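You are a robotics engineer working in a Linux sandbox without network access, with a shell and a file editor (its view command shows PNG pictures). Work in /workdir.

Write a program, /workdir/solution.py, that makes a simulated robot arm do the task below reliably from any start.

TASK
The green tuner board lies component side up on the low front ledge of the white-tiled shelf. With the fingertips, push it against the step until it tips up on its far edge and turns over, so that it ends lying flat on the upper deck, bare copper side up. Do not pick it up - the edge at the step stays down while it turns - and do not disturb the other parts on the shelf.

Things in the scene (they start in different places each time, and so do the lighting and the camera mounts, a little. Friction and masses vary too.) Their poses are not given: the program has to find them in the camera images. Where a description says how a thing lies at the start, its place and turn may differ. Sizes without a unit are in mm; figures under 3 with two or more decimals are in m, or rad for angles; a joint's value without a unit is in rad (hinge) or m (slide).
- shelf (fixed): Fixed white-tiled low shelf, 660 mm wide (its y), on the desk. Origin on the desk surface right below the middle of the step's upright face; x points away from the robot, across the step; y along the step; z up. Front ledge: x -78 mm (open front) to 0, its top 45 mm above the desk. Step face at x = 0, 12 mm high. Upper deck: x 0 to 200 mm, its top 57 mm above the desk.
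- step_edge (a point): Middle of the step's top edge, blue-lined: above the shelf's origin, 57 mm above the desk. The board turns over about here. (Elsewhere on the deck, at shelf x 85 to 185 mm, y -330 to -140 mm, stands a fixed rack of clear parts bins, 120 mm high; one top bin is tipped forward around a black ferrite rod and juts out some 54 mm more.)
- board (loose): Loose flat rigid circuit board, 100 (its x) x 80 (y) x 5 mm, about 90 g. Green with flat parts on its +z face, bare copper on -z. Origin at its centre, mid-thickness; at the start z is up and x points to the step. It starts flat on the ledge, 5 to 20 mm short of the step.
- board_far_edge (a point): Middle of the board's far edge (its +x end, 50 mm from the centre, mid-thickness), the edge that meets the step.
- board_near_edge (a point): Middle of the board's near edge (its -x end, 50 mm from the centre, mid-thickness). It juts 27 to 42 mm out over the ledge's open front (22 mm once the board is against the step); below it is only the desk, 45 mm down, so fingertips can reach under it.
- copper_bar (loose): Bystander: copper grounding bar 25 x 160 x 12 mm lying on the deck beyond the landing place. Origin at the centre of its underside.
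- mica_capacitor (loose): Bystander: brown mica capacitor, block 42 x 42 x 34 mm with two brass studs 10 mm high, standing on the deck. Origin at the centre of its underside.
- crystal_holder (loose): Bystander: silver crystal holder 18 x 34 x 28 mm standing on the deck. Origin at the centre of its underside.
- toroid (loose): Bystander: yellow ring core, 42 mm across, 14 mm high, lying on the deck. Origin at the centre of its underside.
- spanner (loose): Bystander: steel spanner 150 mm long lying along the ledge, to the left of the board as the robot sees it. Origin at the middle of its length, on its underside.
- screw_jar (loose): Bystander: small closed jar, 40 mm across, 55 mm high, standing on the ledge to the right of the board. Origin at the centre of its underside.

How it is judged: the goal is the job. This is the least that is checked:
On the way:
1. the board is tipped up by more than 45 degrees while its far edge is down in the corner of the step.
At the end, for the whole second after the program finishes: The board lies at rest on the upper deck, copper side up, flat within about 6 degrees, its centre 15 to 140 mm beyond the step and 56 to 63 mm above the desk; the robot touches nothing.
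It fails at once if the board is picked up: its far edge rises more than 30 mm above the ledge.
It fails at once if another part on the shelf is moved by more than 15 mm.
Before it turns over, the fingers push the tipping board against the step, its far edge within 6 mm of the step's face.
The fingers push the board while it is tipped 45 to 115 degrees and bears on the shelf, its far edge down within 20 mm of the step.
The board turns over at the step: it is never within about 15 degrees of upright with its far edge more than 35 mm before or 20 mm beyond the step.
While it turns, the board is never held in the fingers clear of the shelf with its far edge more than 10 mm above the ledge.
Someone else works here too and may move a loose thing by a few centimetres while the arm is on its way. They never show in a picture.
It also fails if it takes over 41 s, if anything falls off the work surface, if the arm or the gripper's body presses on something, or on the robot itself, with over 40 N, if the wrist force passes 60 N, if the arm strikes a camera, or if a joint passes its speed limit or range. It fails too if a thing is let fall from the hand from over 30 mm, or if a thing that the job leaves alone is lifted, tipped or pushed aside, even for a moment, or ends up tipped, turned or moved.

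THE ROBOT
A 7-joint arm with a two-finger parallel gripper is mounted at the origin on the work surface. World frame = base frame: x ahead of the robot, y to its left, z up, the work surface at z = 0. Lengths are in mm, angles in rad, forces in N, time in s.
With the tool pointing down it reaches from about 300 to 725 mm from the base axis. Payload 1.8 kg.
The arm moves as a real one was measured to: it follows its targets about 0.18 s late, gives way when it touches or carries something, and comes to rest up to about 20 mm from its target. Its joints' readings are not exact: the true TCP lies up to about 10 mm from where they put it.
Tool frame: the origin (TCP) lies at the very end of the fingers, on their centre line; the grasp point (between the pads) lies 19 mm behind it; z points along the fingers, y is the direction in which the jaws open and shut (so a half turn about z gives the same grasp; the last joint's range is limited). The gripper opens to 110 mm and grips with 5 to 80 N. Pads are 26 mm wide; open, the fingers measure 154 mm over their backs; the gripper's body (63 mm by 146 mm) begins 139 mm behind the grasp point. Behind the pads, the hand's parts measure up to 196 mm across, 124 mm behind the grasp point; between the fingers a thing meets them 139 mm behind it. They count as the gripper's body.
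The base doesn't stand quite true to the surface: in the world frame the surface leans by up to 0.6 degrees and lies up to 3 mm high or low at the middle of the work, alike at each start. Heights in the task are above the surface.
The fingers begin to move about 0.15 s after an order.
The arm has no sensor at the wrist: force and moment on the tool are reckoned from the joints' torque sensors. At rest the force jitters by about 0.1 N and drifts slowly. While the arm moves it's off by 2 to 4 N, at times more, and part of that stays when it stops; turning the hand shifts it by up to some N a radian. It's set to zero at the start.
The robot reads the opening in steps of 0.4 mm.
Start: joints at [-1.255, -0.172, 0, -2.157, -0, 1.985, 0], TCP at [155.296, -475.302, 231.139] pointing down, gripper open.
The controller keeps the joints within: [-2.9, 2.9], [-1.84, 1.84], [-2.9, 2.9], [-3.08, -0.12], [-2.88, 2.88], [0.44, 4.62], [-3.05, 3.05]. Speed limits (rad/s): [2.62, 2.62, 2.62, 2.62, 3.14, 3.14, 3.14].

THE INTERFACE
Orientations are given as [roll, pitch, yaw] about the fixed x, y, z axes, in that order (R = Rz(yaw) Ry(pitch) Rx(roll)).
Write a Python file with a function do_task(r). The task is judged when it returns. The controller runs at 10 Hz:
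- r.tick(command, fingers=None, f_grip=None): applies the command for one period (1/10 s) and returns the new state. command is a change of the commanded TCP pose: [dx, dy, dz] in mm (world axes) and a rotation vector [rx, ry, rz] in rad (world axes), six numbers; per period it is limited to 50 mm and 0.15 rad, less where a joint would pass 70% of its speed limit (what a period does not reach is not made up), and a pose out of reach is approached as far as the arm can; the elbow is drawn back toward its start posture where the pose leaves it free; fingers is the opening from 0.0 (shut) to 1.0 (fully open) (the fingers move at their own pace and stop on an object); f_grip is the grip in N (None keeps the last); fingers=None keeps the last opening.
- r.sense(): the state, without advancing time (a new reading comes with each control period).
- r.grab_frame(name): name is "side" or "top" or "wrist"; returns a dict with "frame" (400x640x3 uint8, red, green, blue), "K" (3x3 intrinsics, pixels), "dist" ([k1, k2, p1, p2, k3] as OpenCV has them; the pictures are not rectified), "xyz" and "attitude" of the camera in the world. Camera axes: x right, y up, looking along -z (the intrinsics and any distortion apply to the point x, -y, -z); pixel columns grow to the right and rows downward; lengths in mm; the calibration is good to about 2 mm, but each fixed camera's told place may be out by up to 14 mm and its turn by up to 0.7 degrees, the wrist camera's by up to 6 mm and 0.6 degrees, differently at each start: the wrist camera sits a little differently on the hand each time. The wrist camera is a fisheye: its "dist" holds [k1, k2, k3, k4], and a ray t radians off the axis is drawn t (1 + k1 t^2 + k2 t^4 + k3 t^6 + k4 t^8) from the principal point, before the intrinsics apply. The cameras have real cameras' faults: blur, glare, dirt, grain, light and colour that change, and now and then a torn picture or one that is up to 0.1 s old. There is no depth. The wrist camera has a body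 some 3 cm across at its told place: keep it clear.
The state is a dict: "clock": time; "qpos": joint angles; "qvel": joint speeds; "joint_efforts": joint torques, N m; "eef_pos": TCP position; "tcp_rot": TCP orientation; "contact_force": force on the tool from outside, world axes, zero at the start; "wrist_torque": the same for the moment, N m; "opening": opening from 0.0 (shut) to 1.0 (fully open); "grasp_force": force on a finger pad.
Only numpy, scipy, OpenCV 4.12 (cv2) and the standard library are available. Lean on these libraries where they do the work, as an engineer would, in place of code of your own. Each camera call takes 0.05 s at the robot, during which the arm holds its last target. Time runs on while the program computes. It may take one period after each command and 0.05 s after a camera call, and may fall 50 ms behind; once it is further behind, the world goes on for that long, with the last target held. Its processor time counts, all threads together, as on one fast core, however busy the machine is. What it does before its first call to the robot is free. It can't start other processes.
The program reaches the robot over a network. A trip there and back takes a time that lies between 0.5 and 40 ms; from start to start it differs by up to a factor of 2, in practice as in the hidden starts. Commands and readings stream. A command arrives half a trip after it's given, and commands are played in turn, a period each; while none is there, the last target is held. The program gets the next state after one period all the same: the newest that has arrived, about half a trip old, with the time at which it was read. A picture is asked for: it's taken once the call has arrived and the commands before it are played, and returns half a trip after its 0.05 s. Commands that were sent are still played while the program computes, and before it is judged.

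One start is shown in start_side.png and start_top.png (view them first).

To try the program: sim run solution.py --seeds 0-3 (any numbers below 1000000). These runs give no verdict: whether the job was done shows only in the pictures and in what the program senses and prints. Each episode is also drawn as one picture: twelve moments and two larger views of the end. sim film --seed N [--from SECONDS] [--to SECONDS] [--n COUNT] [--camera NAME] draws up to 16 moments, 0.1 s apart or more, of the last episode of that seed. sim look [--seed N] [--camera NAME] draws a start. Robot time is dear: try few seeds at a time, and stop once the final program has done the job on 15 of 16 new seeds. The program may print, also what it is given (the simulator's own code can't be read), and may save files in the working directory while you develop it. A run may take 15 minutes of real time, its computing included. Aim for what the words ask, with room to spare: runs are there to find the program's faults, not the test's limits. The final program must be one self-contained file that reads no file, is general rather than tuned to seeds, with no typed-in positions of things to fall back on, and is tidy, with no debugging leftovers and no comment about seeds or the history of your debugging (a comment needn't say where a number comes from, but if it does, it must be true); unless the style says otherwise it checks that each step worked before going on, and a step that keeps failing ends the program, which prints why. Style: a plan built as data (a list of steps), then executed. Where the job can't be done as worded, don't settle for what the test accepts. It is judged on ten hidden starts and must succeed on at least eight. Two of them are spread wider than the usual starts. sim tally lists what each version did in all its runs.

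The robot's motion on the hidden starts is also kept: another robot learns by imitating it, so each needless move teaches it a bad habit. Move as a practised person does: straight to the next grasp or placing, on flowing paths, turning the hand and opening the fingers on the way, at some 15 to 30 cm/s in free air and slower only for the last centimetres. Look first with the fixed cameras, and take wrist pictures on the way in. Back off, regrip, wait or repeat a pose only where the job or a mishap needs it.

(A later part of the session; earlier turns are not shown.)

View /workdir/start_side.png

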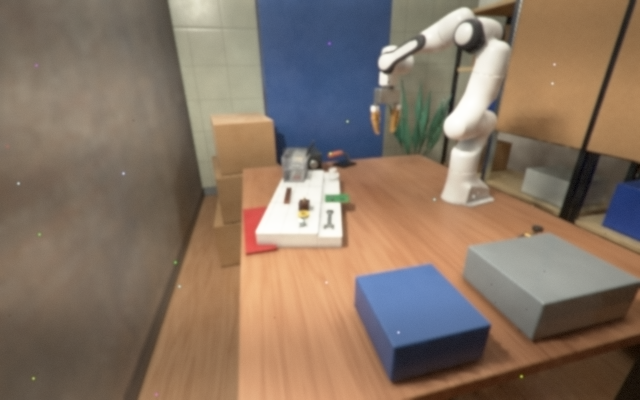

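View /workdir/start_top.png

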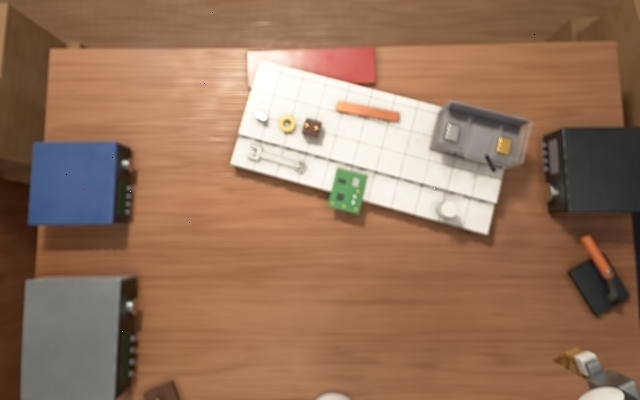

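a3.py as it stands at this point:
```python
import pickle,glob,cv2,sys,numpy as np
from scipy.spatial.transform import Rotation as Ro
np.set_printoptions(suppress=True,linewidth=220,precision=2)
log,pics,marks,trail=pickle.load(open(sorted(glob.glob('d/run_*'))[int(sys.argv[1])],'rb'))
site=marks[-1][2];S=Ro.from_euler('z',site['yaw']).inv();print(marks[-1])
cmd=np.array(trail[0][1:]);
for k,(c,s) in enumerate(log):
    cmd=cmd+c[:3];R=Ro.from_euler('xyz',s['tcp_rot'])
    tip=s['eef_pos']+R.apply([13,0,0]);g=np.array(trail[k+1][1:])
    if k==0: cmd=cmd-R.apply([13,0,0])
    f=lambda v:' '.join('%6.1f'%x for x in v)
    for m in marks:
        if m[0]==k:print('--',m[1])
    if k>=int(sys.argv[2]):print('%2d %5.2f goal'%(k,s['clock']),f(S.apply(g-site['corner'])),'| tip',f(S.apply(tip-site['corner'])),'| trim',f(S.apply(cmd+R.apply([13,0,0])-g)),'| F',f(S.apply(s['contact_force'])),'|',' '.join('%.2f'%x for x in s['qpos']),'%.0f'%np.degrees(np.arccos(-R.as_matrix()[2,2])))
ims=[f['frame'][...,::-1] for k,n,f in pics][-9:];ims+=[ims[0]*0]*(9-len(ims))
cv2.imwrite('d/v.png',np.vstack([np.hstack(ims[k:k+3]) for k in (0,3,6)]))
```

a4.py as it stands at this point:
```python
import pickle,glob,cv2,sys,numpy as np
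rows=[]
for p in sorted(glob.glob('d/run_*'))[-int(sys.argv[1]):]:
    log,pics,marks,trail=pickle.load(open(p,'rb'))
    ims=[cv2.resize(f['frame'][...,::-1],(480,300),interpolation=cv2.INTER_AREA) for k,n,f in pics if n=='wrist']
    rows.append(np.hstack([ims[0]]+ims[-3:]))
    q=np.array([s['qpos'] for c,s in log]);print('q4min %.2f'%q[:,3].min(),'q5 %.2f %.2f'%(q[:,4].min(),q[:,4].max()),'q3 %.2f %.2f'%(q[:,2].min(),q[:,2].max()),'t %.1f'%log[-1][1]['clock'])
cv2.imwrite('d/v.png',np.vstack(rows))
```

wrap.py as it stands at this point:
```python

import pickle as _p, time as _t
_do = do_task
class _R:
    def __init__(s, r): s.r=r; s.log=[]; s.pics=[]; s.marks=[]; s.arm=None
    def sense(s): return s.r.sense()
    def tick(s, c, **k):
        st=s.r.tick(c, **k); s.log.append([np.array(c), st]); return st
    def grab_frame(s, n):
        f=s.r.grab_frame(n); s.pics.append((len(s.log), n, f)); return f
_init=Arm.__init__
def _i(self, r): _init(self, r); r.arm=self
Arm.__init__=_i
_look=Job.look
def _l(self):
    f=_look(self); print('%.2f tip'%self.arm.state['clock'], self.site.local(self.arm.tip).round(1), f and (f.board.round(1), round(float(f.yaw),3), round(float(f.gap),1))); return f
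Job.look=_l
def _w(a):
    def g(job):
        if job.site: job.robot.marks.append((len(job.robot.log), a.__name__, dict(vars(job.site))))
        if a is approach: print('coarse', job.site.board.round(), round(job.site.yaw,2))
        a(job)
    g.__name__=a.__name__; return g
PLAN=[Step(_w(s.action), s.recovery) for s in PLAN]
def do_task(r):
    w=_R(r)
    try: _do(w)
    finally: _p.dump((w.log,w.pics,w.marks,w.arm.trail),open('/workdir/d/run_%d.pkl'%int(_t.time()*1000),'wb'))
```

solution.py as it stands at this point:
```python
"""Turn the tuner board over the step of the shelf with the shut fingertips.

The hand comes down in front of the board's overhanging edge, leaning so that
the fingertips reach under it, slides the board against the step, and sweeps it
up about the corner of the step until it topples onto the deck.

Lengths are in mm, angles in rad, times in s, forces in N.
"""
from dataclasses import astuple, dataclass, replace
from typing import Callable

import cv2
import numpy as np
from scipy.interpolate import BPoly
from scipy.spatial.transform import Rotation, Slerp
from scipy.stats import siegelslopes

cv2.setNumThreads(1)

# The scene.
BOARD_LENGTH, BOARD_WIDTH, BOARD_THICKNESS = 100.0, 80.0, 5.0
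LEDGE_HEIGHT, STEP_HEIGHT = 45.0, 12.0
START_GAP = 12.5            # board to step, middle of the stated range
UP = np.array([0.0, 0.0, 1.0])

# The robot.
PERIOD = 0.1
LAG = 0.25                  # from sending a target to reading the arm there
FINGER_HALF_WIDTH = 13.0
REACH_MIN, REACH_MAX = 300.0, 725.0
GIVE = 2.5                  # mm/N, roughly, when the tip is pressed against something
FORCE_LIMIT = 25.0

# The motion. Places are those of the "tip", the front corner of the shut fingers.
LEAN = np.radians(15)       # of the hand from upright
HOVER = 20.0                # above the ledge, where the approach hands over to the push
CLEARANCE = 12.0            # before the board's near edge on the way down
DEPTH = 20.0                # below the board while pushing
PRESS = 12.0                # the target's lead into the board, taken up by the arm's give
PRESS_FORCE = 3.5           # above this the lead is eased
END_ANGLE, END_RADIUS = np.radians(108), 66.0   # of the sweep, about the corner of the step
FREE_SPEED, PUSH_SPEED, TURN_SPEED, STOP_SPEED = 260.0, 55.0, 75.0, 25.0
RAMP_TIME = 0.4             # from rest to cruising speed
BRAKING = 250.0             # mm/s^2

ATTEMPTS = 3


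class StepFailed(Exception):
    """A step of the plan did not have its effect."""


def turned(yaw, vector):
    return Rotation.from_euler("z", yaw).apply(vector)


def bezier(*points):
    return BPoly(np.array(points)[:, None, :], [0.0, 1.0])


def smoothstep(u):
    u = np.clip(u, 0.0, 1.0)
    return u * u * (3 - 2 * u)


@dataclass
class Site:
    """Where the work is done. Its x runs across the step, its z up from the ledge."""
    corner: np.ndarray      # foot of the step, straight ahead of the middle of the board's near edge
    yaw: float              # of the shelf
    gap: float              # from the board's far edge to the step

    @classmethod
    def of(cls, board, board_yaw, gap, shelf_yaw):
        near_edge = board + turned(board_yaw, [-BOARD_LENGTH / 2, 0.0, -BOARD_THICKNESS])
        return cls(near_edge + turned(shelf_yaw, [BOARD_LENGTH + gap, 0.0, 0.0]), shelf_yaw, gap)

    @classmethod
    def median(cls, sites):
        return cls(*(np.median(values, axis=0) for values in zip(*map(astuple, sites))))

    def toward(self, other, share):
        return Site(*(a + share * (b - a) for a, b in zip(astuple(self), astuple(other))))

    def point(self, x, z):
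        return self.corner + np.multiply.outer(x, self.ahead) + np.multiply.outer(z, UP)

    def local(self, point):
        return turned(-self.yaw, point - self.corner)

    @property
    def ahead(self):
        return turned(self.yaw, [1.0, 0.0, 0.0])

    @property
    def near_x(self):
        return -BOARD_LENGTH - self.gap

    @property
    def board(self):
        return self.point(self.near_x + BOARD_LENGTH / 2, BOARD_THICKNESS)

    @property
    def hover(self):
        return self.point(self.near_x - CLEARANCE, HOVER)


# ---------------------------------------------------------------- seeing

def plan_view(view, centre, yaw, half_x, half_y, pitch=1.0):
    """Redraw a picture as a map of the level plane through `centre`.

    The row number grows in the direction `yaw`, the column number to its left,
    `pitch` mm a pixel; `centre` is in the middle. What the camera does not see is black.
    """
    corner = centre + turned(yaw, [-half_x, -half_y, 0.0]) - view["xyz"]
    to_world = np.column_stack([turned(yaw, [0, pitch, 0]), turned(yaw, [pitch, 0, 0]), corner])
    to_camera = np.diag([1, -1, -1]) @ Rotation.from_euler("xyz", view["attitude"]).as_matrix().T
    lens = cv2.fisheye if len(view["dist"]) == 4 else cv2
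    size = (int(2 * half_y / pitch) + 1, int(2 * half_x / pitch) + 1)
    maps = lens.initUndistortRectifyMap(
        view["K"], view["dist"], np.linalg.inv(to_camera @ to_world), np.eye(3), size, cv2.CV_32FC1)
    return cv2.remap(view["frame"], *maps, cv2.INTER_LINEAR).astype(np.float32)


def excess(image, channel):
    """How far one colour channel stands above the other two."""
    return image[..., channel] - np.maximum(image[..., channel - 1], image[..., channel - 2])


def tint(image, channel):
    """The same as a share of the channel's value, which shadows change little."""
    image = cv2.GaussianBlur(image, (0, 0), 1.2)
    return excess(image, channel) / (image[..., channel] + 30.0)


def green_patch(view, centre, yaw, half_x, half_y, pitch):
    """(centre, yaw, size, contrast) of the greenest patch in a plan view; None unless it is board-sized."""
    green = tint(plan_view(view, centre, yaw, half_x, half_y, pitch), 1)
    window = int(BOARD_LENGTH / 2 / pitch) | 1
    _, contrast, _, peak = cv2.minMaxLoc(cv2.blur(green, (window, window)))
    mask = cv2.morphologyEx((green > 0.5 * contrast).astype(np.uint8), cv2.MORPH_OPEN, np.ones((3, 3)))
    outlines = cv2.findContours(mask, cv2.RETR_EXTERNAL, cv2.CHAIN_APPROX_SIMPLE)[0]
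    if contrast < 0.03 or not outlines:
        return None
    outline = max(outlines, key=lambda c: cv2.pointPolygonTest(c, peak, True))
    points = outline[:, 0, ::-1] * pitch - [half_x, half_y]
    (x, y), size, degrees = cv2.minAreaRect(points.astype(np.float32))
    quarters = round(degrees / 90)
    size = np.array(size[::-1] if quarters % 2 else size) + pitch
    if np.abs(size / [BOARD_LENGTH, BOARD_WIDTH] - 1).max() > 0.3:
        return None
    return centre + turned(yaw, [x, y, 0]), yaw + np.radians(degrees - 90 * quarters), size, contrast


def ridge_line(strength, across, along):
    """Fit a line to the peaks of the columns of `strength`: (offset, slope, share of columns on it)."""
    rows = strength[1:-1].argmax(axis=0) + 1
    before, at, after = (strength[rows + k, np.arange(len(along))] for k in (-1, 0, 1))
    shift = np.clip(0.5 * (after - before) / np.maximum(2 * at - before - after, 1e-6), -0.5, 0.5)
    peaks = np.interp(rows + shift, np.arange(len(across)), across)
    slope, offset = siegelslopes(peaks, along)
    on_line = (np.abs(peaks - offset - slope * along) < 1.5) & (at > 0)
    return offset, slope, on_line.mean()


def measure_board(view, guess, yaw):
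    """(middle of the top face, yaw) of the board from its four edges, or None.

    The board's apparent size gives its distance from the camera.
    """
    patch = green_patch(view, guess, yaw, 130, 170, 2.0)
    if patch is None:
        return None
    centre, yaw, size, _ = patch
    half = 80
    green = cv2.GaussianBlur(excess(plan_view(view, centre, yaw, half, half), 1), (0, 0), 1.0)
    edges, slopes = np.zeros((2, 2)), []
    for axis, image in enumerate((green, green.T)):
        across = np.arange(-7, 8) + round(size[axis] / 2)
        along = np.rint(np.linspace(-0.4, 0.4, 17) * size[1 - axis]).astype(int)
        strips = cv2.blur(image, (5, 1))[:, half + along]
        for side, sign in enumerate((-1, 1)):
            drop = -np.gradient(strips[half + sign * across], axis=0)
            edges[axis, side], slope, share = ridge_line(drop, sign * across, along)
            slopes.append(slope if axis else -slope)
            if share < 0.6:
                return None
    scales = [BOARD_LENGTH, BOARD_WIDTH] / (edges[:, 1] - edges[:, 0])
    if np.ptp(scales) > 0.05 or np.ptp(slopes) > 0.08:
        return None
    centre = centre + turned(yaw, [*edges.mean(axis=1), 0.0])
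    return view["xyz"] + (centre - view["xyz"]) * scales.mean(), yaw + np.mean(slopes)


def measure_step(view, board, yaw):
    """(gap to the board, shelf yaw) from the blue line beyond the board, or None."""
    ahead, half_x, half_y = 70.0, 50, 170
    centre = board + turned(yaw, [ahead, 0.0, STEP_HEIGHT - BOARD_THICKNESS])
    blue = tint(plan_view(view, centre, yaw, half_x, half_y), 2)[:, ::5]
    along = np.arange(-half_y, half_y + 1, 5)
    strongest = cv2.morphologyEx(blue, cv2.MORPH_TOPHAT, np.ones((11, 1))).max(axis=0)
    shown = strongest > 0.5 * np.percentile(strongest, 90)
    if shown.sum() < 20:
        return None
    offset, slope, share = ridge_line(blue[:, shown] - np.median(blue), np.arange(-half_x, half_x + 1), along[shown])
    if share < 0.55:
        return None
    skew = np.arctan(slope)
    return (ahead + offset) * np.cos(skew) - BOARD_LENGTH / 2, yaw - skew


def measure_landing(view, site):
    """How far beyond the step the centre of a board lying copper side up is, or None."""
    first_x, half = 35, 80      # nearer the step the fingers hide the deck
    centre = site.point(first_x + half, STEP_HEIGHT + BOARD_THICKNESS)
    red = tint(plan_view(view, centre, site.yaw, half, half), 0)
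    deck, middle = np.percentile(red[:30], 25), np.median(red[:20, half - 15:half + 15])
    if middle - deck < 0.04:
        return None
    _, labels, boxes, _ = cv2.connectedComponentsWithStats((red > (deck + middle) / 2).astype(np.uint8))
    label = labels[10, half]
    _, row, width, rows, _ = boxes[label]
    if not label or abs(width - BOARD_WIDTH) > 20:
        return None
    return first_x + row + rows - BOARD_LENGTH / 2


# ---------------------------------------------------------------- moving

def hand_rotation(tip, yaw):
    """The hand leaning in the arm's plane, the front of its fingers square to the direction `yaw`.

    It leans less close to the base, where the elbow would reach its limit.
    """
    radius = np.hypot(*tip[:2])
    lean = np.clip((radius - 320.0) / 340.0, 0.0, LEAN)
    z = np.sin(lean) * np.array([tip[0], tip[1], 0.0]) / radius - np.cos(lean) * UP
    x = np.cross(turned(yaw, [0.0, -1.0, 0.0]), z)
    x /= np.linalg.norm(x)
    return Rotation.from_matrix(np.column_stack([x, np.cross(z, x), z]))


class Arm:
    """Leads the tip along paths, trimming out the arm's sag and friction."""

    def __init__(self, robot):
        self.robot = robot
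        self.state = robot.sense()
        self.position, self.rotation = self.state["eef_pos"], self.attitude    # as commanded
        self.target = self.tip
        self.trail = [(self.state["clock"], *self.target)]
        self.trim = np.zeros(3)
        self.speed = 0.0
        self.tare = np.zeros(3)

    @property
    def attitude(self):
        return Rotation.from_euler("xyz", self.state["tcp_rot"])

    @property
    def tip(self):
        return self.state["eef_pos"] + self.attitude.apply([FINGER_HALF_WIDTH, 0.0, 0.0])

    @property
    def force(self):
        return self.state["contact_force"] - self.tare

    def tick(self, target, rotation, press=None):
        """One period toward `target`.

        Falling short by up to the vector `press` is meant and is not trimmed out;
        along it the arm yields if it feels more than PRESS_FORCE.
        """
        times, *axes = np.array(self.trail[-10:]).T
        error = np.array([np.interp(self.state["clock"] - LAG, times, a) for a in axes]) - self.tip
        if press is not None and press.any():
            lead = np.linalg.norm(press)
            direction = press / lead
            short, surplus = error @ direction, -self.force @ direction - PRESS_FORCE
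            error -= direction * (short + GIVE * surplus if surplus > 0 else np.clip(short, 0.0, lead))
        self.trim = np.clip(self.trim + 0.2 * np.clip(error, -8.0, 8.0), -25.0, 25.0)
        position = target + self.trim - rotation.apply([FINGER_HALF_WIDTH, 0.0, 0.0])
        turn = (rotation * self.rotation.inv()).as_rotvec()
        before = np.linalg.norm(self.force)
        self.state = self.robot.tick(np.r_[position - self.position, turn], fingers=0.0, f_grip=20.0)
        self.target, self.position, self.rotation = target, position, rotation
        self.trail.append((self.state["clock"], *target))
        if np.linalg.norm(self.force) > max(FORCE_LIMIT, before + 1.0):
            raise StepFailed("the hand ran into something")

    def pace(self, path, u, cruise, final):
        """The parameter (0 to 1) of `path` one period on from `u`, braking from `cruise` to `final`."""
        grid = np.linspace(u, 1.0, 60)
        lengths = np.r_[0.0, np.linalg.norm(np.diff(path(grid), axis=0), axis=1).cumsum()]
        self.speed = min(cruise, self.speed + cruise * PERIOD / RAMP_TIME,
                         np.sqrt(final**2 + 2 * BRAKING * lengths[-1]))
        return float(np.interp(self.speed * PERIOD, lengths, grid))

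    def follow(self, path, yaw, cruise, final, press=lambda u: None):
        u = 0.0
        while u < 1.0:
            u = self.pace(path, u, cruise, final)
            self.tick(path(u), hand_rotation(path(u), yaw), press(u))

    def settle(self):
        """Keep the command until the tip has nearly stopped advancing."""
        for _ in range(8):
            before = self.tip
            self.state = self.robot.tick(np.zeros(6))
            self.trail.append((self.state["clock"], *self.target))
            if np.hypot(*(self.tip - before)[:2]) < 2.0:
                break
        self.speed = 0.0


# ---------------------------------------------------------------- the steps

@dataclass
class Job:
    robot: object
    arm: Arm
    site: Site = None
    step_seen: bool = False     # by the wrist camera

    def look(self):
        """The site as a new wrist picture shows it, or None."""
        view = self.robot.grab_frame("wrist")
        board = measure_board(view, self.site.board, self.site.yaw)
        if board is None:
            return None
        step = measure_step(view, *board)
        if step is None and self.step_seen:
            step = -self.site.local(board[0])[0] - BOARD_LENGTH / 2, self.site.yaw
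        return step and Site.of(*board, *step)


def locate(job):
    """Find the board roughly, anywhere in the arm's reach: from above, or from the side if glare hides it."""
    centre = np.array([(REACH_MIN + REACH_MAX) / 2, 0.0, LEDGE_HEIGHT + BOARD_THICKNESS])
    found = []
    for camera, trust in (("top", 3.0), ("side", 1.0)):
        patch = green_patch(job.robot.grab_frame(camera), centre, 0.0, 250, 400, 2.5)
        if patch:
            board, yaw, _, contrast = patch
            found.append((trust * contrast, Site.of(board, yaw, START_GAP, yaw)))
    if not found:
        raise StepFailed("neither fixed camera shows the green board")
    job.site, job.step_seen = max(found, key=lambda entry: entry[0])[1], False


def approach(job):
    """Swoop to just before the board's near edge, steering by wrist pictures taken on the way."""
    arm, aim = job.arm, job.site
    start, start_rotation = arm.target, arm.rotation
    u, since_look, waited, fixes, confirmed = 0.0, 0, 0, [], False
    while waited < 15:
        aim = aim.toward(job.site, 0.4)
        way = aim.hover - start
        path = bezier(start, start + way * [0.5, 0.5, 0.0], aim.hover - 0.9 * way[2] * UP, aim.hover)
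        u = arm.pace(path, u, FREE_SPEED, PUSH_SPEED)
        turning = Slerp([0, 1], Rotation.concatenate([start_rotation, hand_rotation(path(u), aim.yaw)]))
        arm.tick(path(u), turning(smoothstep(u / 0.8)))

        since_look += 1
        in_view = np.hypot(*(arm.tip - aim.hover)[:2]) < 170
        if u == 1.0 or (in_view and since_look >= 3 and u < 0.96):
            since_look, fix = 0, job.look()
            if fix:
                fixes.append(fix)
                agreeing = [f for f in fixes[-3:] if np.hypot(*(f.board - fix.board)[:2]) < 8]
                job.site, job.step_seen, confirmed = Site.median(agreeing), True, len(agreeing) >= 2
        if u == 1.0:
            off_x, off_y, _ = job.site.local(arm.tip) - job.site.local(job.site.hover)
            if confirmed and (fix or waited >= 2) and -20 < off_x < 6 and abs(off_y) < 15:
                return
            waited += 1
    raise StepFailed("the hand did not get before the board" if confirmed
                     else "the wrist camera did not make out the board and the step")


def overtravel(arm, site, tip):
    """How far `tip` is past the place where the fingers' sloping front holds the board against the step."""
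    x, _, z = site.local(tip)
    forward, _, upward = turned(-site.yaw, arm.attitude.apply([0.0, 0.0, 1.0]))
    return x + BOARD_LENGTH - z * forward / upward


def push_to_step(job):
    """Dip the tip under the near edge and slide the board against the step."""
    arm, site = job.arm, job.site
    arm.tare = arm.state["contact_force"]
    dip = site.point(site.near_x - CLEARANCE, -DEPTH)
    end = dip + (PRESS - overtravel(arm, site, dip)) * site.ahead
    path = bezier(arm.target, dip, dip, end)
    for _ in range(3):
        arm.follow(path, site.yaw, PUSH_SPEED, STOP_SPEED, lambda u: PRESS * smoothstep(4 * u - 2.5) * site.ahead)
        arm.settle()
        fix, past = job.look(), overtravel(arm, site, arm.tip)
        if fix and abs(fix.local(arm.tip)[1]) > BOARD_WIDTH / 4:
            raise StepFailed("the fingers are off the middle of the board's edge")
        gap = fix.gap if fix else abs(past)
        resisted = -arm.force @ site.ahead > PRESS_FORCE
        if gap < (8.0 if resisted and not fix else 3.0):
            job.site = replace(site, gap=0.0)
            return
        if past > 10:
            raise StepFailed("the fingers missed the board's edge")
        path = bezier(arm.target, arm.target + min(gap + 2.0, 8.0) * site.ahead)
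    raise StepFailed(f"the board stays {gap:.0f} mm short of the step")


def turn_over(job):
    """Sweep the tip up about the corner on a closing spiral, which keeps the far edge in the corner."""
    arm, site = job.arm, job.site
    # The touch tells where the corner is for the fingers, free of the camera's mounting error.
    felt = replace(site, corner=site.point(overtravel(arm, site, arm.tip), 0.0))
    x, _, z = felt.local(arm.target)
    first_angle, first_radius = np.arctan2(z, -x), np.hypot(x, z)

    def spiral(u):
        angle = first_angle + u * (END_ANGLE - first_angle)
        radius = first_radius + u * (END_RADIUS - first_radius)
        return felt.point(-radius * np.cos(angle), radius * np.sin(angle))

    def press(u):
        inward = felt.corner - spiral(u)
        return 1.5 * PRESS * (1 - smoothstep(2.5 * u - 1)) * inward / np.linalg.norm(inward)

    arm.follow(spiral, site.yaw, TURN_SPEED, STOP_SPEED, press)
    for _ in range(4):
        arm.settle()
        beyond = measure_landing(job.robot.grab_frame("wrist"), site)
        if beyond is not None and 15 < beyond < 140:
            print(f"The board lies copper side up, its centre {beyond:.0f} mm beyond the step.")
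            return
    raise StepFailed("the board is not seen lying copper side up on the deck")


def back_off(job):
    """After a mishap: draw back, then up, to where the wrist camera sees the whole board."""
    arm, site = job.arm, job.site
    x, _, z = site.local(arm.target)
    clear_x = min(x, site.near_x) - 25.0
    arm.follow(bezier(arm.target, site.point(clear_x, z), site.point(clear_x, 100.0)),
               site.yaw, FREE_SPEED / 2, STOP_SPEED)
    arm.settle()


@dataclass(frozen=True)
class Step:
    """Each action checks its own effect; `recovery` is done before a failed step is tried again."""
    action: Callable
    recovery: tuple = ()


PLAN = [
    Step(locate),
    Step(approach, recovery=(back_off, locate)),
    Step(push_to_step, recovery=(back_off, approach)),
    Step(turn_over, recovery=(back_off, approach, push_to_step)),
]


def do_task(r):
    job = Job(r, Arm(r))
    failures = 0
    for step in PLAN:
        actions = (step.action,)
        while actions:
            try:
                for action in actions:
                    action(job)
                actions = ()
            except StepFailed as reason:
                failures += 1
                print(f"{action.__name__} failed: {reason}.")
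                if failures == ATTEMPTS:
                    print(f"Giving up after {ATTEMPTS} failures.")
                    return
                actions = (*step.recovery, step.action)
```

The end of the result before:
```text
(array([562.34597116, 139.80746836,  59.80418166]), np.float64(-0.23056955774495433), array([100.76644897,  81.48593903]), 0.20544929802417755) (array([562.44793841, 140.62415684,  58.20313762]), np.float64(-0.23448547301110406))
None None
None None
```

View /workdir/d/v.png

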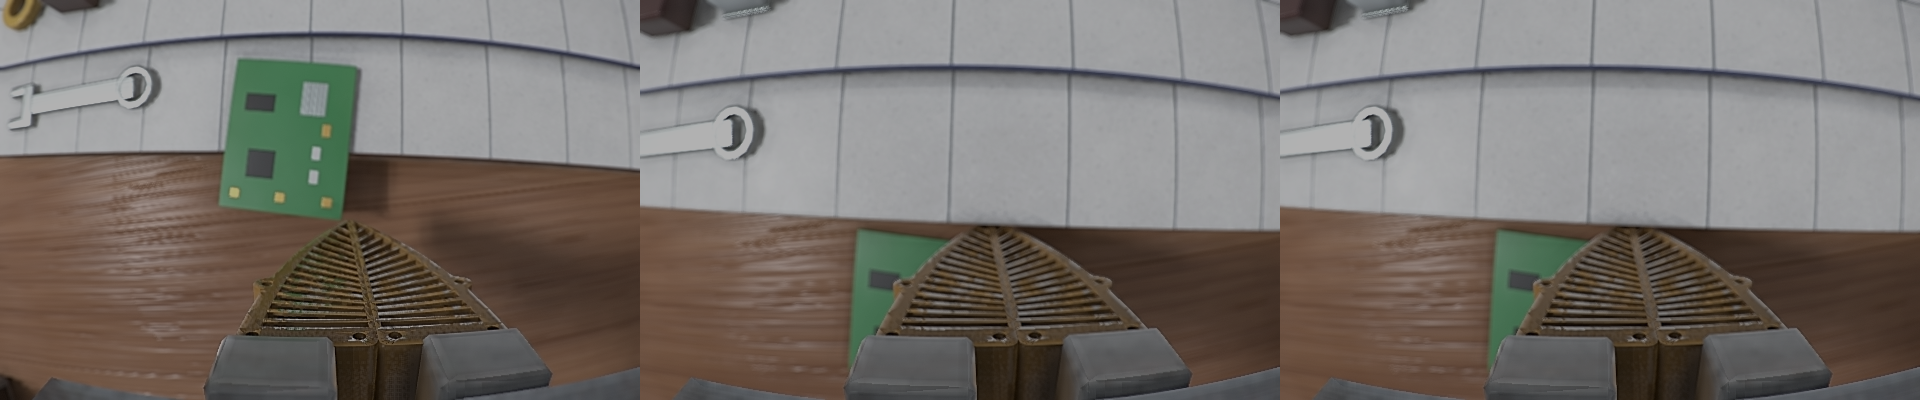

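```bash
cd /workdir; python3 - <<'E'
s=open('solution.py').read()
def rep(a,b):
    global s
    assert s.count(a)==1,(s.count(a),a); s=s.replace(a,b)
rep("CLEARANCE = 12.0            # before the board's near edge on the way down","CLEARANCE = 17.0            # before the near edge on the way down: a touch on the overhang would tip the board off")
rep("-20 < off_x < 6","-20 < off_x < 4")
rep("while waited < 15:","while waited < 12:")
open('solution.py','w').write(s)
E
cat > f1.py <<'E'

_g=_R.grab_frame
def _gf(s,n):
    f=dict(_g(s,n))
    if s.arm.tip[2]>125 and len(s.marks)<2: f['xyz']=f['xyz']+[5,-35,0]
    return f
_R.grab_frame=_gf
E
cat solution.py wrap.py f1.py > dev.py; sim run dev.py --seeds 13; python3 a3.py -1 26 | cut -c1-110 | head -42; cat solution.py wrap.py > dev.py; sim run dev.py --seeds 24; python3 a4.py 2
```

View /workdir/d/v.png

```text
seed 13: ran (11.25 s)
  peaks (forces smoothed over 0.04 s; joint_speed as a share of its limit): {'wrist_N': 6.37, 'joint_speed': 0.23}
  printed:
    coarse [573. 119.  50.] -0.22
    2.75 tip [-175.3 -141.8  144.4] (array([569.9, 103.6,  60.5]), -0.155, 16.6)
    3.13 tip [-163.9  -56.4   97.9] (array([569.2, 106.6,  60.1]), -0.157, 16.7)
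    3.72 tip [-135.6   -6.5   37.5] (array([563.1, 144.2,  58.3]), -0.159, 16.6)
    3.90 tip [-122.3  -37.2   20.9] (array([562.9, 144.5,  58.1]), -0.159, 16.6)
    4.08 tip [-123.4  -27.1   16.3] (array([562.5, 144.7,  58.4]), -0.16, 16.6)
    4.27 tip [-125.9  -13.    18.7] (array([562.2, 144.8,  58.3]), -0.16, 16.6)
    4.45 tip [-127.9   -5.    19.9] (array([562. , 145. ,  58.2]), -0.16, 16.6)
    4.63 tip [-128.8   -2.    20.2] (array([562. , 144.9,  58.2]), -0.16, 16.6)
    4.82 tip [-129.1   -0.7   20.5] (array([561.9, 145. ,  58.3]), -0.16, 16.6)
    5.00 tip [-129.4    0.2   20.7] (array([561.9, 144.9,  58.2]), -0.16, 16.6)
    5.18 tip [-129.6    1.    21. ] (array([561.9, 144.9,  58.1]), -0.16, 16.6)
    6.97 tip [-93.8   2.4 -21.6] (array([579.7, 144.8,  58. ]), -0.16, -1.7)
    The board lies copper side up, its centre 30 mm beyond the step.
seed 13 drawn, picture: /workdir/pics/film_19_13.png
1 run
(59, 'turn_over', {'corner': array([627.66, 134.32,  53.23]), 'yaw': np.float64(-0.16025507592178823), 'gap': 
-- approach
26  2.93 goal -138.7  -82.2  100.3 | tip -159.2 -121.4  117.7 | trim    0.5   -5.3   -2.9 | F    1.8    0.1   
27  3.03 goal -132.0  -68.2   88.3 | tip -155.8 -108.5  107.8 | trim    1.8   -3.4   -3.1 | F    0.2   -1.3   
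28  3.13 goal -126.7  -56.4   75.0 | tip -149.1  -96.5  100.2 | trim    3.2   -1.3   -2.8 | F    1.3   -1.9   
29  3.32 goal -123.2  -47.2   61.0 | tip -137.0  -72.4   82.5 | trim    4.5    1.1   -2.2 | F    1.7   -0.5   
30  3.42 goal -121.0  -41.6   47.4 | tip -133.2  -63.6   72.5 | trim    5.9    2.9   -2.0 | F    1.7   -0.3   
31  3.52 goal -120.0  -38.9   35.3 | tip -128.2  -56.9   62.9 | trim    7.2    4.8   -1.9 | F    1.7   -1.8   
32  3.62 goal -119.7  -38.1   25.6 | tip -124.1  -50.4   51.8 | trim    8.0    6.2   -1.6 | F    2.0   -1.4   
33  3.72 goal -119.7  -38.2   21.9 | tip -121.7  -44.9   39.5 | trim    8.4    7.5   -1.1 | F    1.3   -0.5   
34  3.90 goal -124.7  -23.2   21.2 | tip -120.9  -37.8   21.0 | trim    8.7    8.5   -0.8 | F    0.8   -0.2   
35  4.08 goal -127.8  -14.1   20.7 | tip -122.2  -27.6   16.3 | trim    8.9    8.4   -0.2 | F    1.3   -1.6   
36  4.27 goal -129.7   -8.6   20.4 | tip -124.8  -13.4   18.7 | trim    8.8    8.2    0.9 | F    2.4   -0.8   
37  4.45 goal -131.0   -5.2   20.3 | tip -127.3   -5.1   19.9 | trim    8.4    7.4    1.3 | F    1.9   -1.8   
38  4.63 goal -131.9   -3.2   20.2 | tip -128.5   -2.1   20.2 | trim    8.0    6.3    1.4 | F    1.3   -0.7   
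39  4.82 goal -132.6   -1.9   20.1 | tip -129.0   -0.7   20.5 | trim    7.6    5.4    1.5 | F    1.4   -1.2   
40  5.00 goal -133.0   -1.1   20.1 | tip -129.4    0.2   20.7 | trim    7.1    4.8    1.4 | F    1.5   -0.9   
41  5.18 goal -133.2   -0.7   20.0 | tip -129.6    0.9   21.0 | trim    6.5    4.3    1.3 | F    1.6   -1.0   
-- push_to_step
42  5.37 goal -133.3   -0.6   14.5 | tip -129.7    1.5   21.2 | trim    5.9    3.8    1.1 | F    1.1   -1.2   
43  5.47 goal -133.3   -0.5    9.0 | tip -129.8    1.5   21.0 | trim    5.2    3.3    0.9 | F    1.3   -1.1   
44  5.57 goal -133.1   -0.4    3.5 | tip -130.3    1.0   19.2 | trim    4.6    2.9    0.5 | F    1.9   -1.5   
45  5.67 goal -132.8   -0.3   -2.0 | tip -130.4    0.6   15.4 | trim    4.0    2.6   -0.2 | F    1.8   -0.9   
46  5.77 goal -131.8   -0.2   -7.4 | tip -130.6    0.2    9.7 | trim    3.4    2.4   -0.9 | F    2.0   -0.3   
47  5.87 goal -129.7   -0.1  -12.4 | tip -131.0   -0.3    2.9 | trim    2.9    2.2   -1.6 | F    1.5   -0.3   
48  5.97 goal -125.7   -0.1  -16.1 | tip -130.9   -0.8   -3.8 | trim    2.5    2.2   -2.0 | F   -0.1   -0.2   
49  6.07 goal -120.6   -0.0  -18.1 | tip -130.2   -1.4  -10.1 | trim    2.2    2.3   -2.2 | F    1.5   -0.7   
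50  6.17 goal -115.1   -0.0  -19.1 | tip -129.3   -2.7  -15.7 | trim    2.1    2.6   -2.2 | F    0.6   -0.1   
51  6.27 goal -109.7   -0.0  -19.6 | tip -127.5   -4.0  -19.6 | trim    2.1    3.1   -1.9 | F    0.3   -0.1   
52  6.37 goal -104.2   -0.0  -19.8 | tip -123.5   -4.4  -21.1 | trim    2.1    3.9   -1.4 | F    0.9   -1.1   
53  6.47 goal  -98.7   -0.0  -19.9 | tip -117.4   -3.6  -20.7 | trim    2.1    4.8   -0.9 | F    1.2   -1.0   
54  6.57 goal  -93.2   -0.0  -20.0 | tip -110.9   -2.1  -19.8 | trim    2.1    5.5   -0.5 | F    1.4   -0.9   
55  6.67 goal  -87.7   -0.0  -20.0 | tip -104.8   -0.6  -19.2 | trim    2.1    5.9   -0.5 | F    0.7   -1.7   
56  6.77 goal  -83.4    0.0  -20.0 | tip  -98.8    0.9  -18.8 | trim    2.1    6.0   -0.5 | F   -1.0   -1.1   
57  6.87 goal  -83.4    0.0  -20.0 | tip  -93.8    1.8  -19.2 | trim    2.1    6.0   -0.5 | F   -7.4   -2.7   
58  6.97 goal  -83.4    0.0  -20.0 | tip  -93.8    2.4  -21.6 | trim    2.1    6.0   -0.6 | F   -2.4   -2.0   
-- turn_over
59  7.15 goal  -83.6   -0.0  -18.1 | tip  -93.4    2.9  -23.7 | trim    2.0    5.5   -0.7 | F   -1.0   -1.8   
60  7.25 goal  -83.9   -0.0  -14.4 | tip  -93.4    2.9  -23.7 | trim    2.0    4.9   -0.3 | F   -1.6   -2.0   
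61  7.35 goal  -84.0   -0.0   -8.8 | tip  -93.3    2.9  -23.7 | trim    1.9    4.4    0.3 | F   -2.0   -1.9   
62  7.45 goal  -83.6   -0.0   -1.3 | tip  -93.3    2.8  -23.6 | trim    1.9    3.8    1.3 | F   -1.6   -1.5   
63  7.55 goal  -82.5   -0.0    6.1 | tip  -93.3    2.7  -22.7 | trim    2.0    3.2    2.8 | F   -1.7   -1.2   
seed 24: ran (15.08 s)
  peaks (forces smoothed over 0.04 s; joint_speed as a share of its limit): {'wrist_N': 1.82, 'joint_speed': 0.25}
  printed:
    coarse [452. -82.  50.] -0.09
    1.74 tip [-199.  -141.9  160.2] None
    2.12 tip [-166.4  -77.5  132.3] None
    2.50 tip [-142.6  -24.1   91.5] None
    2.88 tip [-133.6   -6.5   43.4] None
    3.07 tip [-131.5   -4.    25.6] None
    3.25 tip [-132.9   -2.5   16.1] None
    3.43 tip [-132.9   -1.9   15.3] None
    3.61 tip [-132.7   -1.2   15.2] None
    3.79 tip [-132.6   -0.8   15.3] None
    3.98 tip [-131.7   -0.6   15.9] None
    4.15 tip [-130.5   -0.5   16.8] None
    4.33 tip [-129.4   -0.3   17.6] None
    4.52 tip [-128.7   -0.3   18.2] None
    4.70 tip [-128.2   -0.2   18.5] None
    4.88 tip [-128.1   -0.2   18.6] None
    approach failed: the wrist camera did not make out the board and the step.
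    coarse [451. -80.  50.] 0.0
    6.62 tip [-150.7    3.3  104.2] None
    7.01 tip [-136.1   -4.1   67.2] None
    7.29 tip [-136.6   -3.6   30.6] None
    7.47 tip [-135.    -2.8   20.1] None
    7.65 tip [-135.1   -1.9   16.3] None
    7.83 tip [-134.6   -1.5   16.4] None
    8.02 tip [-134.3   -1.1   16.5] None
    8.20 tip [-133.5   -0.9   17.1] None
    8.38 tip [-132.1   -0.8   18. ] None
    8.56 tip [-130.9   -0.7   19. ] None
    8.74 tip [-130.    -0.6   19.6] None
    8.92 tip [-129.6   -0.6   19.9] None
    9.10 tip [-129.3   -0.5   20.1] None
    9.28 tip [-129.3   -0.4   20.1] None
    approach failed: the wrist camera did not make out the board and the step.
    coarse [451. -80.  50.] 0.0
    11.03 tip [-149.3   -0.7  103.9] None
    11.41 tip [-136.9   -7.4   66.9] None
    11.69 tip [-136.7   -4.1   30.4] None
    11.88 tip [-134.9   -2.2   19.5] None
    12.06 tip [-134.9   -1.1   16.1] None
    12.23 tip [-134.4   -0.7   16.3] None
    12.42 tip [-134.1   -0.5   16.4] None
    12.60 tip [-133.2   -0.4   17.1] None
    12.78 tip [-131.8   -0.4   18.1] None
    12.97 tip [-130.6   -0.3   19. ] None
    13.14 tip [-129.9   -0.3   19.5] None
    13.32 tip [-129.4   -0.3   19.9] None
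    13.51 tip [-129.2   -0.3   20. ] None
    13.68 tip [-129.2   -0.2   20. ] None
    approach failed: the wrist camera did not make out the board and the step.
    Giving up after 3 failures.
seed 24 drawn, picture: /workdir/pics/film_20_24.png
1 run
q4min -2.74 q5 -0.07 0.27 q3 0.00 0.44 t 9.8
q4min -2.99 q5 0.00 0.28 q3 -0.00 0.29 t 13.7
```

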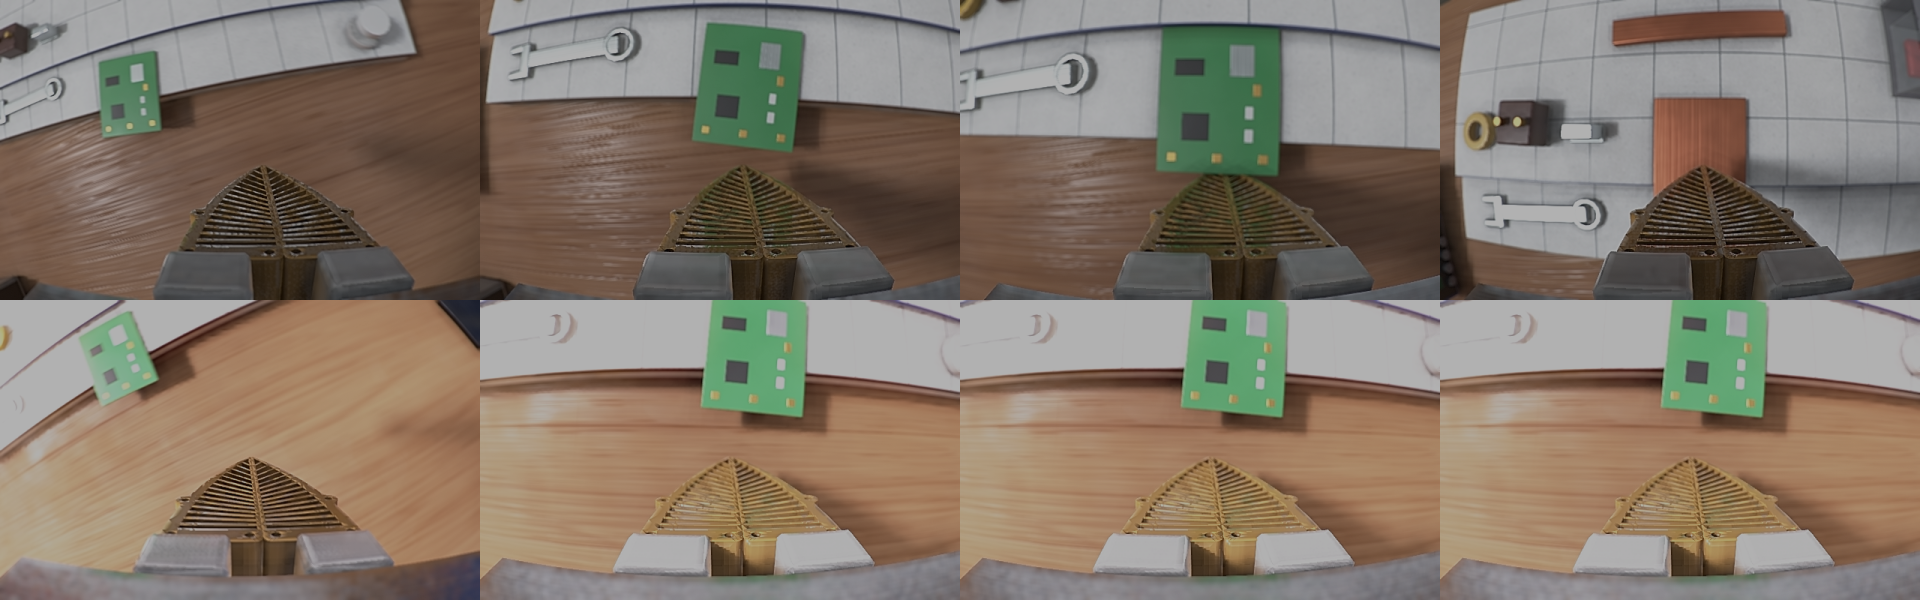

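```bash
cd /workdir; python3 - <<'E'
s=open('solution.py').read()
def rep(a,b):
    global s
    assert s.count(a)==1,(s.count(a),a); s=s.replace(a,b)
def between(a,b,new):
    global s
    i,j=s.index(a),s.index(b); s=s[:i]+new+s[j:]
rep("from typing import Callable","from typing import Callable, NamedTuple")
between("@dataclass\nclass Site","    def toward",'''class Sighting(NamedTuple):
    """The board as one picture shows it."""
    centre: np.ndarray      # of its top face
    yaw: float
    exact: bool             # all four edges were made out


@dataclass
class Site:
    """Where the work is done. Its x runs across the step, its z up from the ledge."""
    corner: np.ndarray      # foot of the step, straight ahead of the middle of the board's near edge
    yaw: float              # of the shelf
    gap: float              # from the board's far edge to the step

    @classmethod
    def of(cls, board, gap, shelf_yaw):
        near_edge = board.centre + turned(board.yaw, [-BOARD_LENGTH / 2, 0.0, -BOARD_THICKNESS])
        return cls(near_edge + turned(shelf_yaw, [BOARD_LENGTH + gap, 0.0, 0.0]), shelf_yaw, gap)

''')
rep('''    def point(self, x, z):
        return self.corner + np.multiply.outer(x, self.ahead) + np.multiply.outer(z, UP)
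''','''    def point(self, x, z, y=0.0):
        return self.corner + turned(self.yaw, np.stack(np.broadcast_arrays(x, y, z), axis=-1))
''')
rep('''    """(middle of the top face, yaw) of the board from its four edges, or None.

    The board's apparent size gives its distance from the camera.
    """''','''    """The board in a wrist picture, or None.

    With all four edges made out, its apparent size gives its distance from the camera.
    Otherwise it is placed roughly, by its near edge: the far one may be out of the picture.
    """''')
rep("    half = 80\n    green","    rough = Sighting(centre + turned(yaw, [(BOARD_LENGTH - size[0]) / 2, 0.0, 0.0]), yaw, False)\n    half = 80\n    green")
rep("            if share < 0.6:\n                return None","            if share < 0.6:\n                return rough")
rep("> 0.08:\n        return None","> 0.08:\n        return rough")
rep('''    return view["xyz"] + (centre - view["xyz"]) * scales.mean(), yaw + np.mean(slopes)''','''    return Sighting(view["xyz"] + (centre - view["xyz"]) * scales.mean(), yaw + np.mean(slopes), True)''')
rep('''def measure_step(view, board, yaw):
    """(gap to the board, shelf yaw) from the blue line beyond the board, or None."""
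    ahead, half_x, half_y = 70.0, 50, 170
    centre = board + turned(yaw, [ahead, 0.0, STEP_HEIGHT - BOARD_THICKNESS])''','''def measure_step(view, board):
    """(a point on the blue line beyond the board, shelf yaw), or None."""
    yaw, half_x, half_y = board.yaw, 50, 170
    centre = board.centre + turned(yaw, [BOARD_LENGTH / 2 + 20.0, 0.0, STEP_HEIGHT - BOARD_THICKNESS])''')
rep('''    if share < 0.55:
        return None
    skew = np.arctan(slope)
    return (ahead + offset) * np.cos(skew) - BOARD_LENGTH / 2, yaw - skew
''','''    if share < 0.55 or not -25 < offset < 30 or abs(slope) > 0.4:
        return None
    return centre + turned(yaw, [offset, 0.0, 0.0]), yaw - np.arctan(slope)
''')
between("@dataclass\nclass Job","def overtravel",'''@dataclass
class Job:
    robot: object
    arm: Arm
    site: Site = None
    step_line: tuple = None     # as the wrist camera last saw it

    def look(self):
        """Take a wrist picture: the board, or None. Notes the step's line if that shows too."""
        view = self.robot.grab_frame("wrist")
        board = measure_board(view, self.site.board, self.site.yaw)
        if board and board.exact:
            self.step_line = measure_step(view, board) or self.step_line
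        return board

    def site_of(self, board):
        """Until the step has been seen, it is taken to be square to the board and the usual gap away."""
        if self.step_line is None:
            return Site.of(board, START_GAP, board.yaw)
        point, yaw = self.step_line
        return Site.of(board, turned(-yaw, point - board.centre)[0] - BOARD_LENGTH / 2, yaw)


def locate(job):
    """Find the board roughly, anywhere in the arm's reach: from above, or from the side if glare hides it."""
    middle = np.array([(REACH_MIN + REACH_MAX) / 2, 0.0, LEDGE_HEIGHT + BOARD_THICKNESS])
    found = []
    for camera, trust in (("top", 3.0), ("side", 1.0)):
        patch = green_patch(job.robot.grab_frame(camera), middle, 0.0, 250, 400, 2.5)
        if patch:
            centre, yaw, _, contrast = patch
            found.append((trust * contrast, Sighting(centre, yaw, False)))
    if not found:
        raise StepFailed("neither fixed camera shows the green board")
    job.site = job.site_of(max(found, key=lambda entry: entry[0])[1])


def consensus(sightings):
    """The median of the latest sightings that agree with the last, and whether any other does."""
    agreeing = [s for s in sightings[-3:] if np.hypot(*(s.centre - sightings[-1].centre)[:2]) < 8]
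    centres, yaws, _ = zip(*agreeing)
    return Sighting(np.median(centres, axis=0), np.median(yaws), True), len(agreeing) > 1


def approach(job):
    """Swoop to just before the board's near edge, steering by wrist pictures taken on the way."""
    arm, aim = job.arm, job.site
    start, start_rotation = arm.target, arm.rotation
    u, since_look, waited, sightings, confirmed = 0.0, 0, 0, [], False
    while waited < 15:
        aim = aim.toward(job.site, 0.4)
        way = aim.hover - start
        path = bezier(start, start + way * [0.5, 0.5, 0.0], aim.hover - 0.9 * way[2] * UP, aim.hover)
        u = arm.pace(path, u, FREE_SPEED, PUSH_SPEED)
        turning = Slerp([0, 1], Rotation.concatenate([start_rotation, hand_rotation(path(u), aim.yaw)]))
        arm.tick(path(u), turning(smoothstep(u / 0.8)))

        since_look += 1
        if u < 1.0:
            look_due = since_look >= 3 and u < 0.97 and np.hypot(*(arm.tip - aim.hover)[:2]) < 170
        else:
            look_due = waited == 0 or not confirmed
        if look_due:
            since_look, board = 0, job.look()
            if board and board.exact:
                sightings.append(board)
                board, confirmed = consensus(sightings)
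                job.site = job.site_of(board)
            elif board and (not sightings or np.hypot(*(board.centre - job.site.board)[:2]) > 15):
                job.site, confirmed = job.site_of(board), False

        if u == 1.0:
            off_x, off_y, _ = job.site.local(arm.tip) - job.site.local(job.site.hover)
            if confirmed and -20 < off_x < 6 and abs(off_y) < 15:
                return
            waited += 1
    raise StepFailed("the hand did not get before the board" if confirmed
                     else "the wrist camera did not make out the board's edges")


''')
between("        fix, past = job.look()","def turn_over",'''        board = job.look()
        seen = job.site_of(board) if board and board.exact else None
        if seen and abs(seen.local(arm.tip)[1]) > BOARD_WIDTH / 4:
            raise StepFailed("the fingers are off the middle of the board's edge")
        if seen and job.step_line:
            seated = seen.gap < 3.0
        else:
            seated = -arm.force @ site.ahead > PRESS_FORCE
        if seated:
            job.site = Site.of(board, 0.0, seen.yaw) if seen else replace(site, gap=0.0)
            return
        if overtravel(arm, site, arm.tip) > PRESS:
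            raise StepFailed("the fingers missed the board's edge")
        path = bezier(arm.target, arm.target + PRESS / 2 * site.ahead)
    raise StepFailed("the board does not reach the step")


''')
rep("corner=site.point(overtravel(arm, site, arm.tip), 0.0))","corner=site.point(overtravel(arm, site, arm.tip), 0.0, site.local(arm.target)[1]))")
open('solution.py','w').write(s)
w=open('wrap.py').read()
w=w.replace("f and (f.board.round(1), round(float(f.yaw),3), round(float(f.gap),1))","f and (f.centre.round(1), f.exact, round(float(self.site_of(f).yaw),3), round(float(self.site_of(f).gap),1))")
open('wrap.py','w').write("np.set_printoptions(suppress=True)\n"+w)
E
cat > t3.py <<'E'
from solution import *
import pickle,glob,sys
for p in sorted(glob.glob('d/run_*'))[int(sys.argv[1]):]:
    log,pics,marks,trail=pickle.load(open(p,'rb'))
    m=marks[-1][2];site=Site(m['corner'],m['yaw'],10.);o=[]
    for k,n,f in [x for x in pics if x[1]=='wrist'][:8]:
        b=measure_board(f,site.board,site.yaw);st=b and b.exact and measure_step(f,b)
        o.append('noB' if b is None else 'rough' if not b.exact else 'noS' if st is None else '%.1f'%Job(None,None,None,st).site_of(b).gap)
    print(o)
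E
python3 t3.py 0; cat solution.py wrap.py > dev.py; sim run dev.py --seeds 24
cat > f3.py <<'E'

measure_step=lambda view,board: None
E
cat solution.py wrap.py f3.py > dev.py; sim run dev.py --seeds 5; python3 a4.py 2
```

View /workdir/d/v.png

```text
['10.3', '10.3', '10.3', '10.1', '9.9', '-1.7', 'noB']
['16.2', '16.0', '15.8', '15.5', '-1.2', 'noB']
['7.4', '7.0', '6.9', '6.8', '0.8', 'noB']
['noS', 'noS', '12.5', '12.3', '12.2', 'noS', '0.3', 'noB']
['15.9', '16.1', '16.1', '15.8', '-1.6', 'noB']
['noS', 'noS', '12.2', '12.6', '0.0', 'noB']
['14.2', '14.3', '14.3', '14.4', '-1.5', 'noB']
['9.5', '9.0', '9.0', '8.9', '-1.6', 'noB']
['11.9', '11.8', '11.7', '11.7', '-1.4', 'noB']
['16.7', '16.8', '16.7', 'noB', 'noB', 'noB', 'noB', 'noB']
['10.0', '10.1', '9.5', '9.3', 'rough', 'rough', '9.6', '9.4']
['16.8', '16.7', '16.6', '16.6', '16.6', '16.6', '16.6', '16.6']
['noS', 'noS', 'noS', 'noS', 'rough', 'rough', 'rough', 'rough']
seed 24: ran (8.75 s)
  peaks (forces smoothed over 0.04 s; joint_speed as a share of its limit): {'wrist_N': 7.25, 'joint_speed': 0.32}
  printed:
    coarse [452. -82.  50.] -0.09
    1.74 tip [-199.  -141.9  160.2] (array([ 476.5, -105.8,   49.7]), True, -0.066, 12.5)
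    2.12 tip [-185.8  -60.   134.3] (array([ 475.4, -102. ,   55. ]), True, -0.076, 12.5)
    2.50 tip [-149.2  -21.    88.2] (array([474.6, -98.4,  54.6]), True, -0.079, 12.5)
    2.88 tip [-134.6   -6.4   39.6] (array([474.4, -97.2,  53.7]), True, -0.082, 12.5)
    4.57 tip [-99.    0.2 -24.1] (array([487.7, -98.9,  53. ]), True, -0.016, -0.1)
    The board lies copper side up, its centre 29 mm beyond the step.
seed 24 drawn, picture: /workdir/pics/film_21_24.png
1 run
seed 5: ran (9.65 s)
  peaks (forces smoothed over 0.04 s; joint_speed as a share of its limit): {'wrist_N': 7.86, 'joint_speed': 0.28}
  printed:
    coarse [499. 137.  50.] -0.21
    2.67 tip [-161.7 -149.   146.9] (array([514.1, 128.5,  55.5]), True, -0.212, 12.5)
    3.06 tip [-159.4  -75.9  113.6] (array([512.7, 132.8,  56.5]), True, -0.215, 12.5)
    3.45 tip [-139.3  -31.5   68.8] (array([511.9, 135.6,  54.8]), True, -0.215, 12.5)
    3.74 tip [-132.4   -9.5   34.9] (array([511.4, 136.2,  53.8]), True, -0.217, 12.5)
    5.44 tip [-94.2   0.4 -22.9] (array([529.9, 137.9,  52.9]), True, -0.146, 12.5)
    The board lies copper side up, its centre 29 mm beyond the step.
seed 5 drawn, picture: /workdir/pics/film_22_5.png
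1 run
q4min -2.95 q5 0.00 0.27 q3 -0.00 0.31 t 7.3
q4min -2.85 q5 -0.03 0.39 q3 0.00 0.52 t 8.2
```

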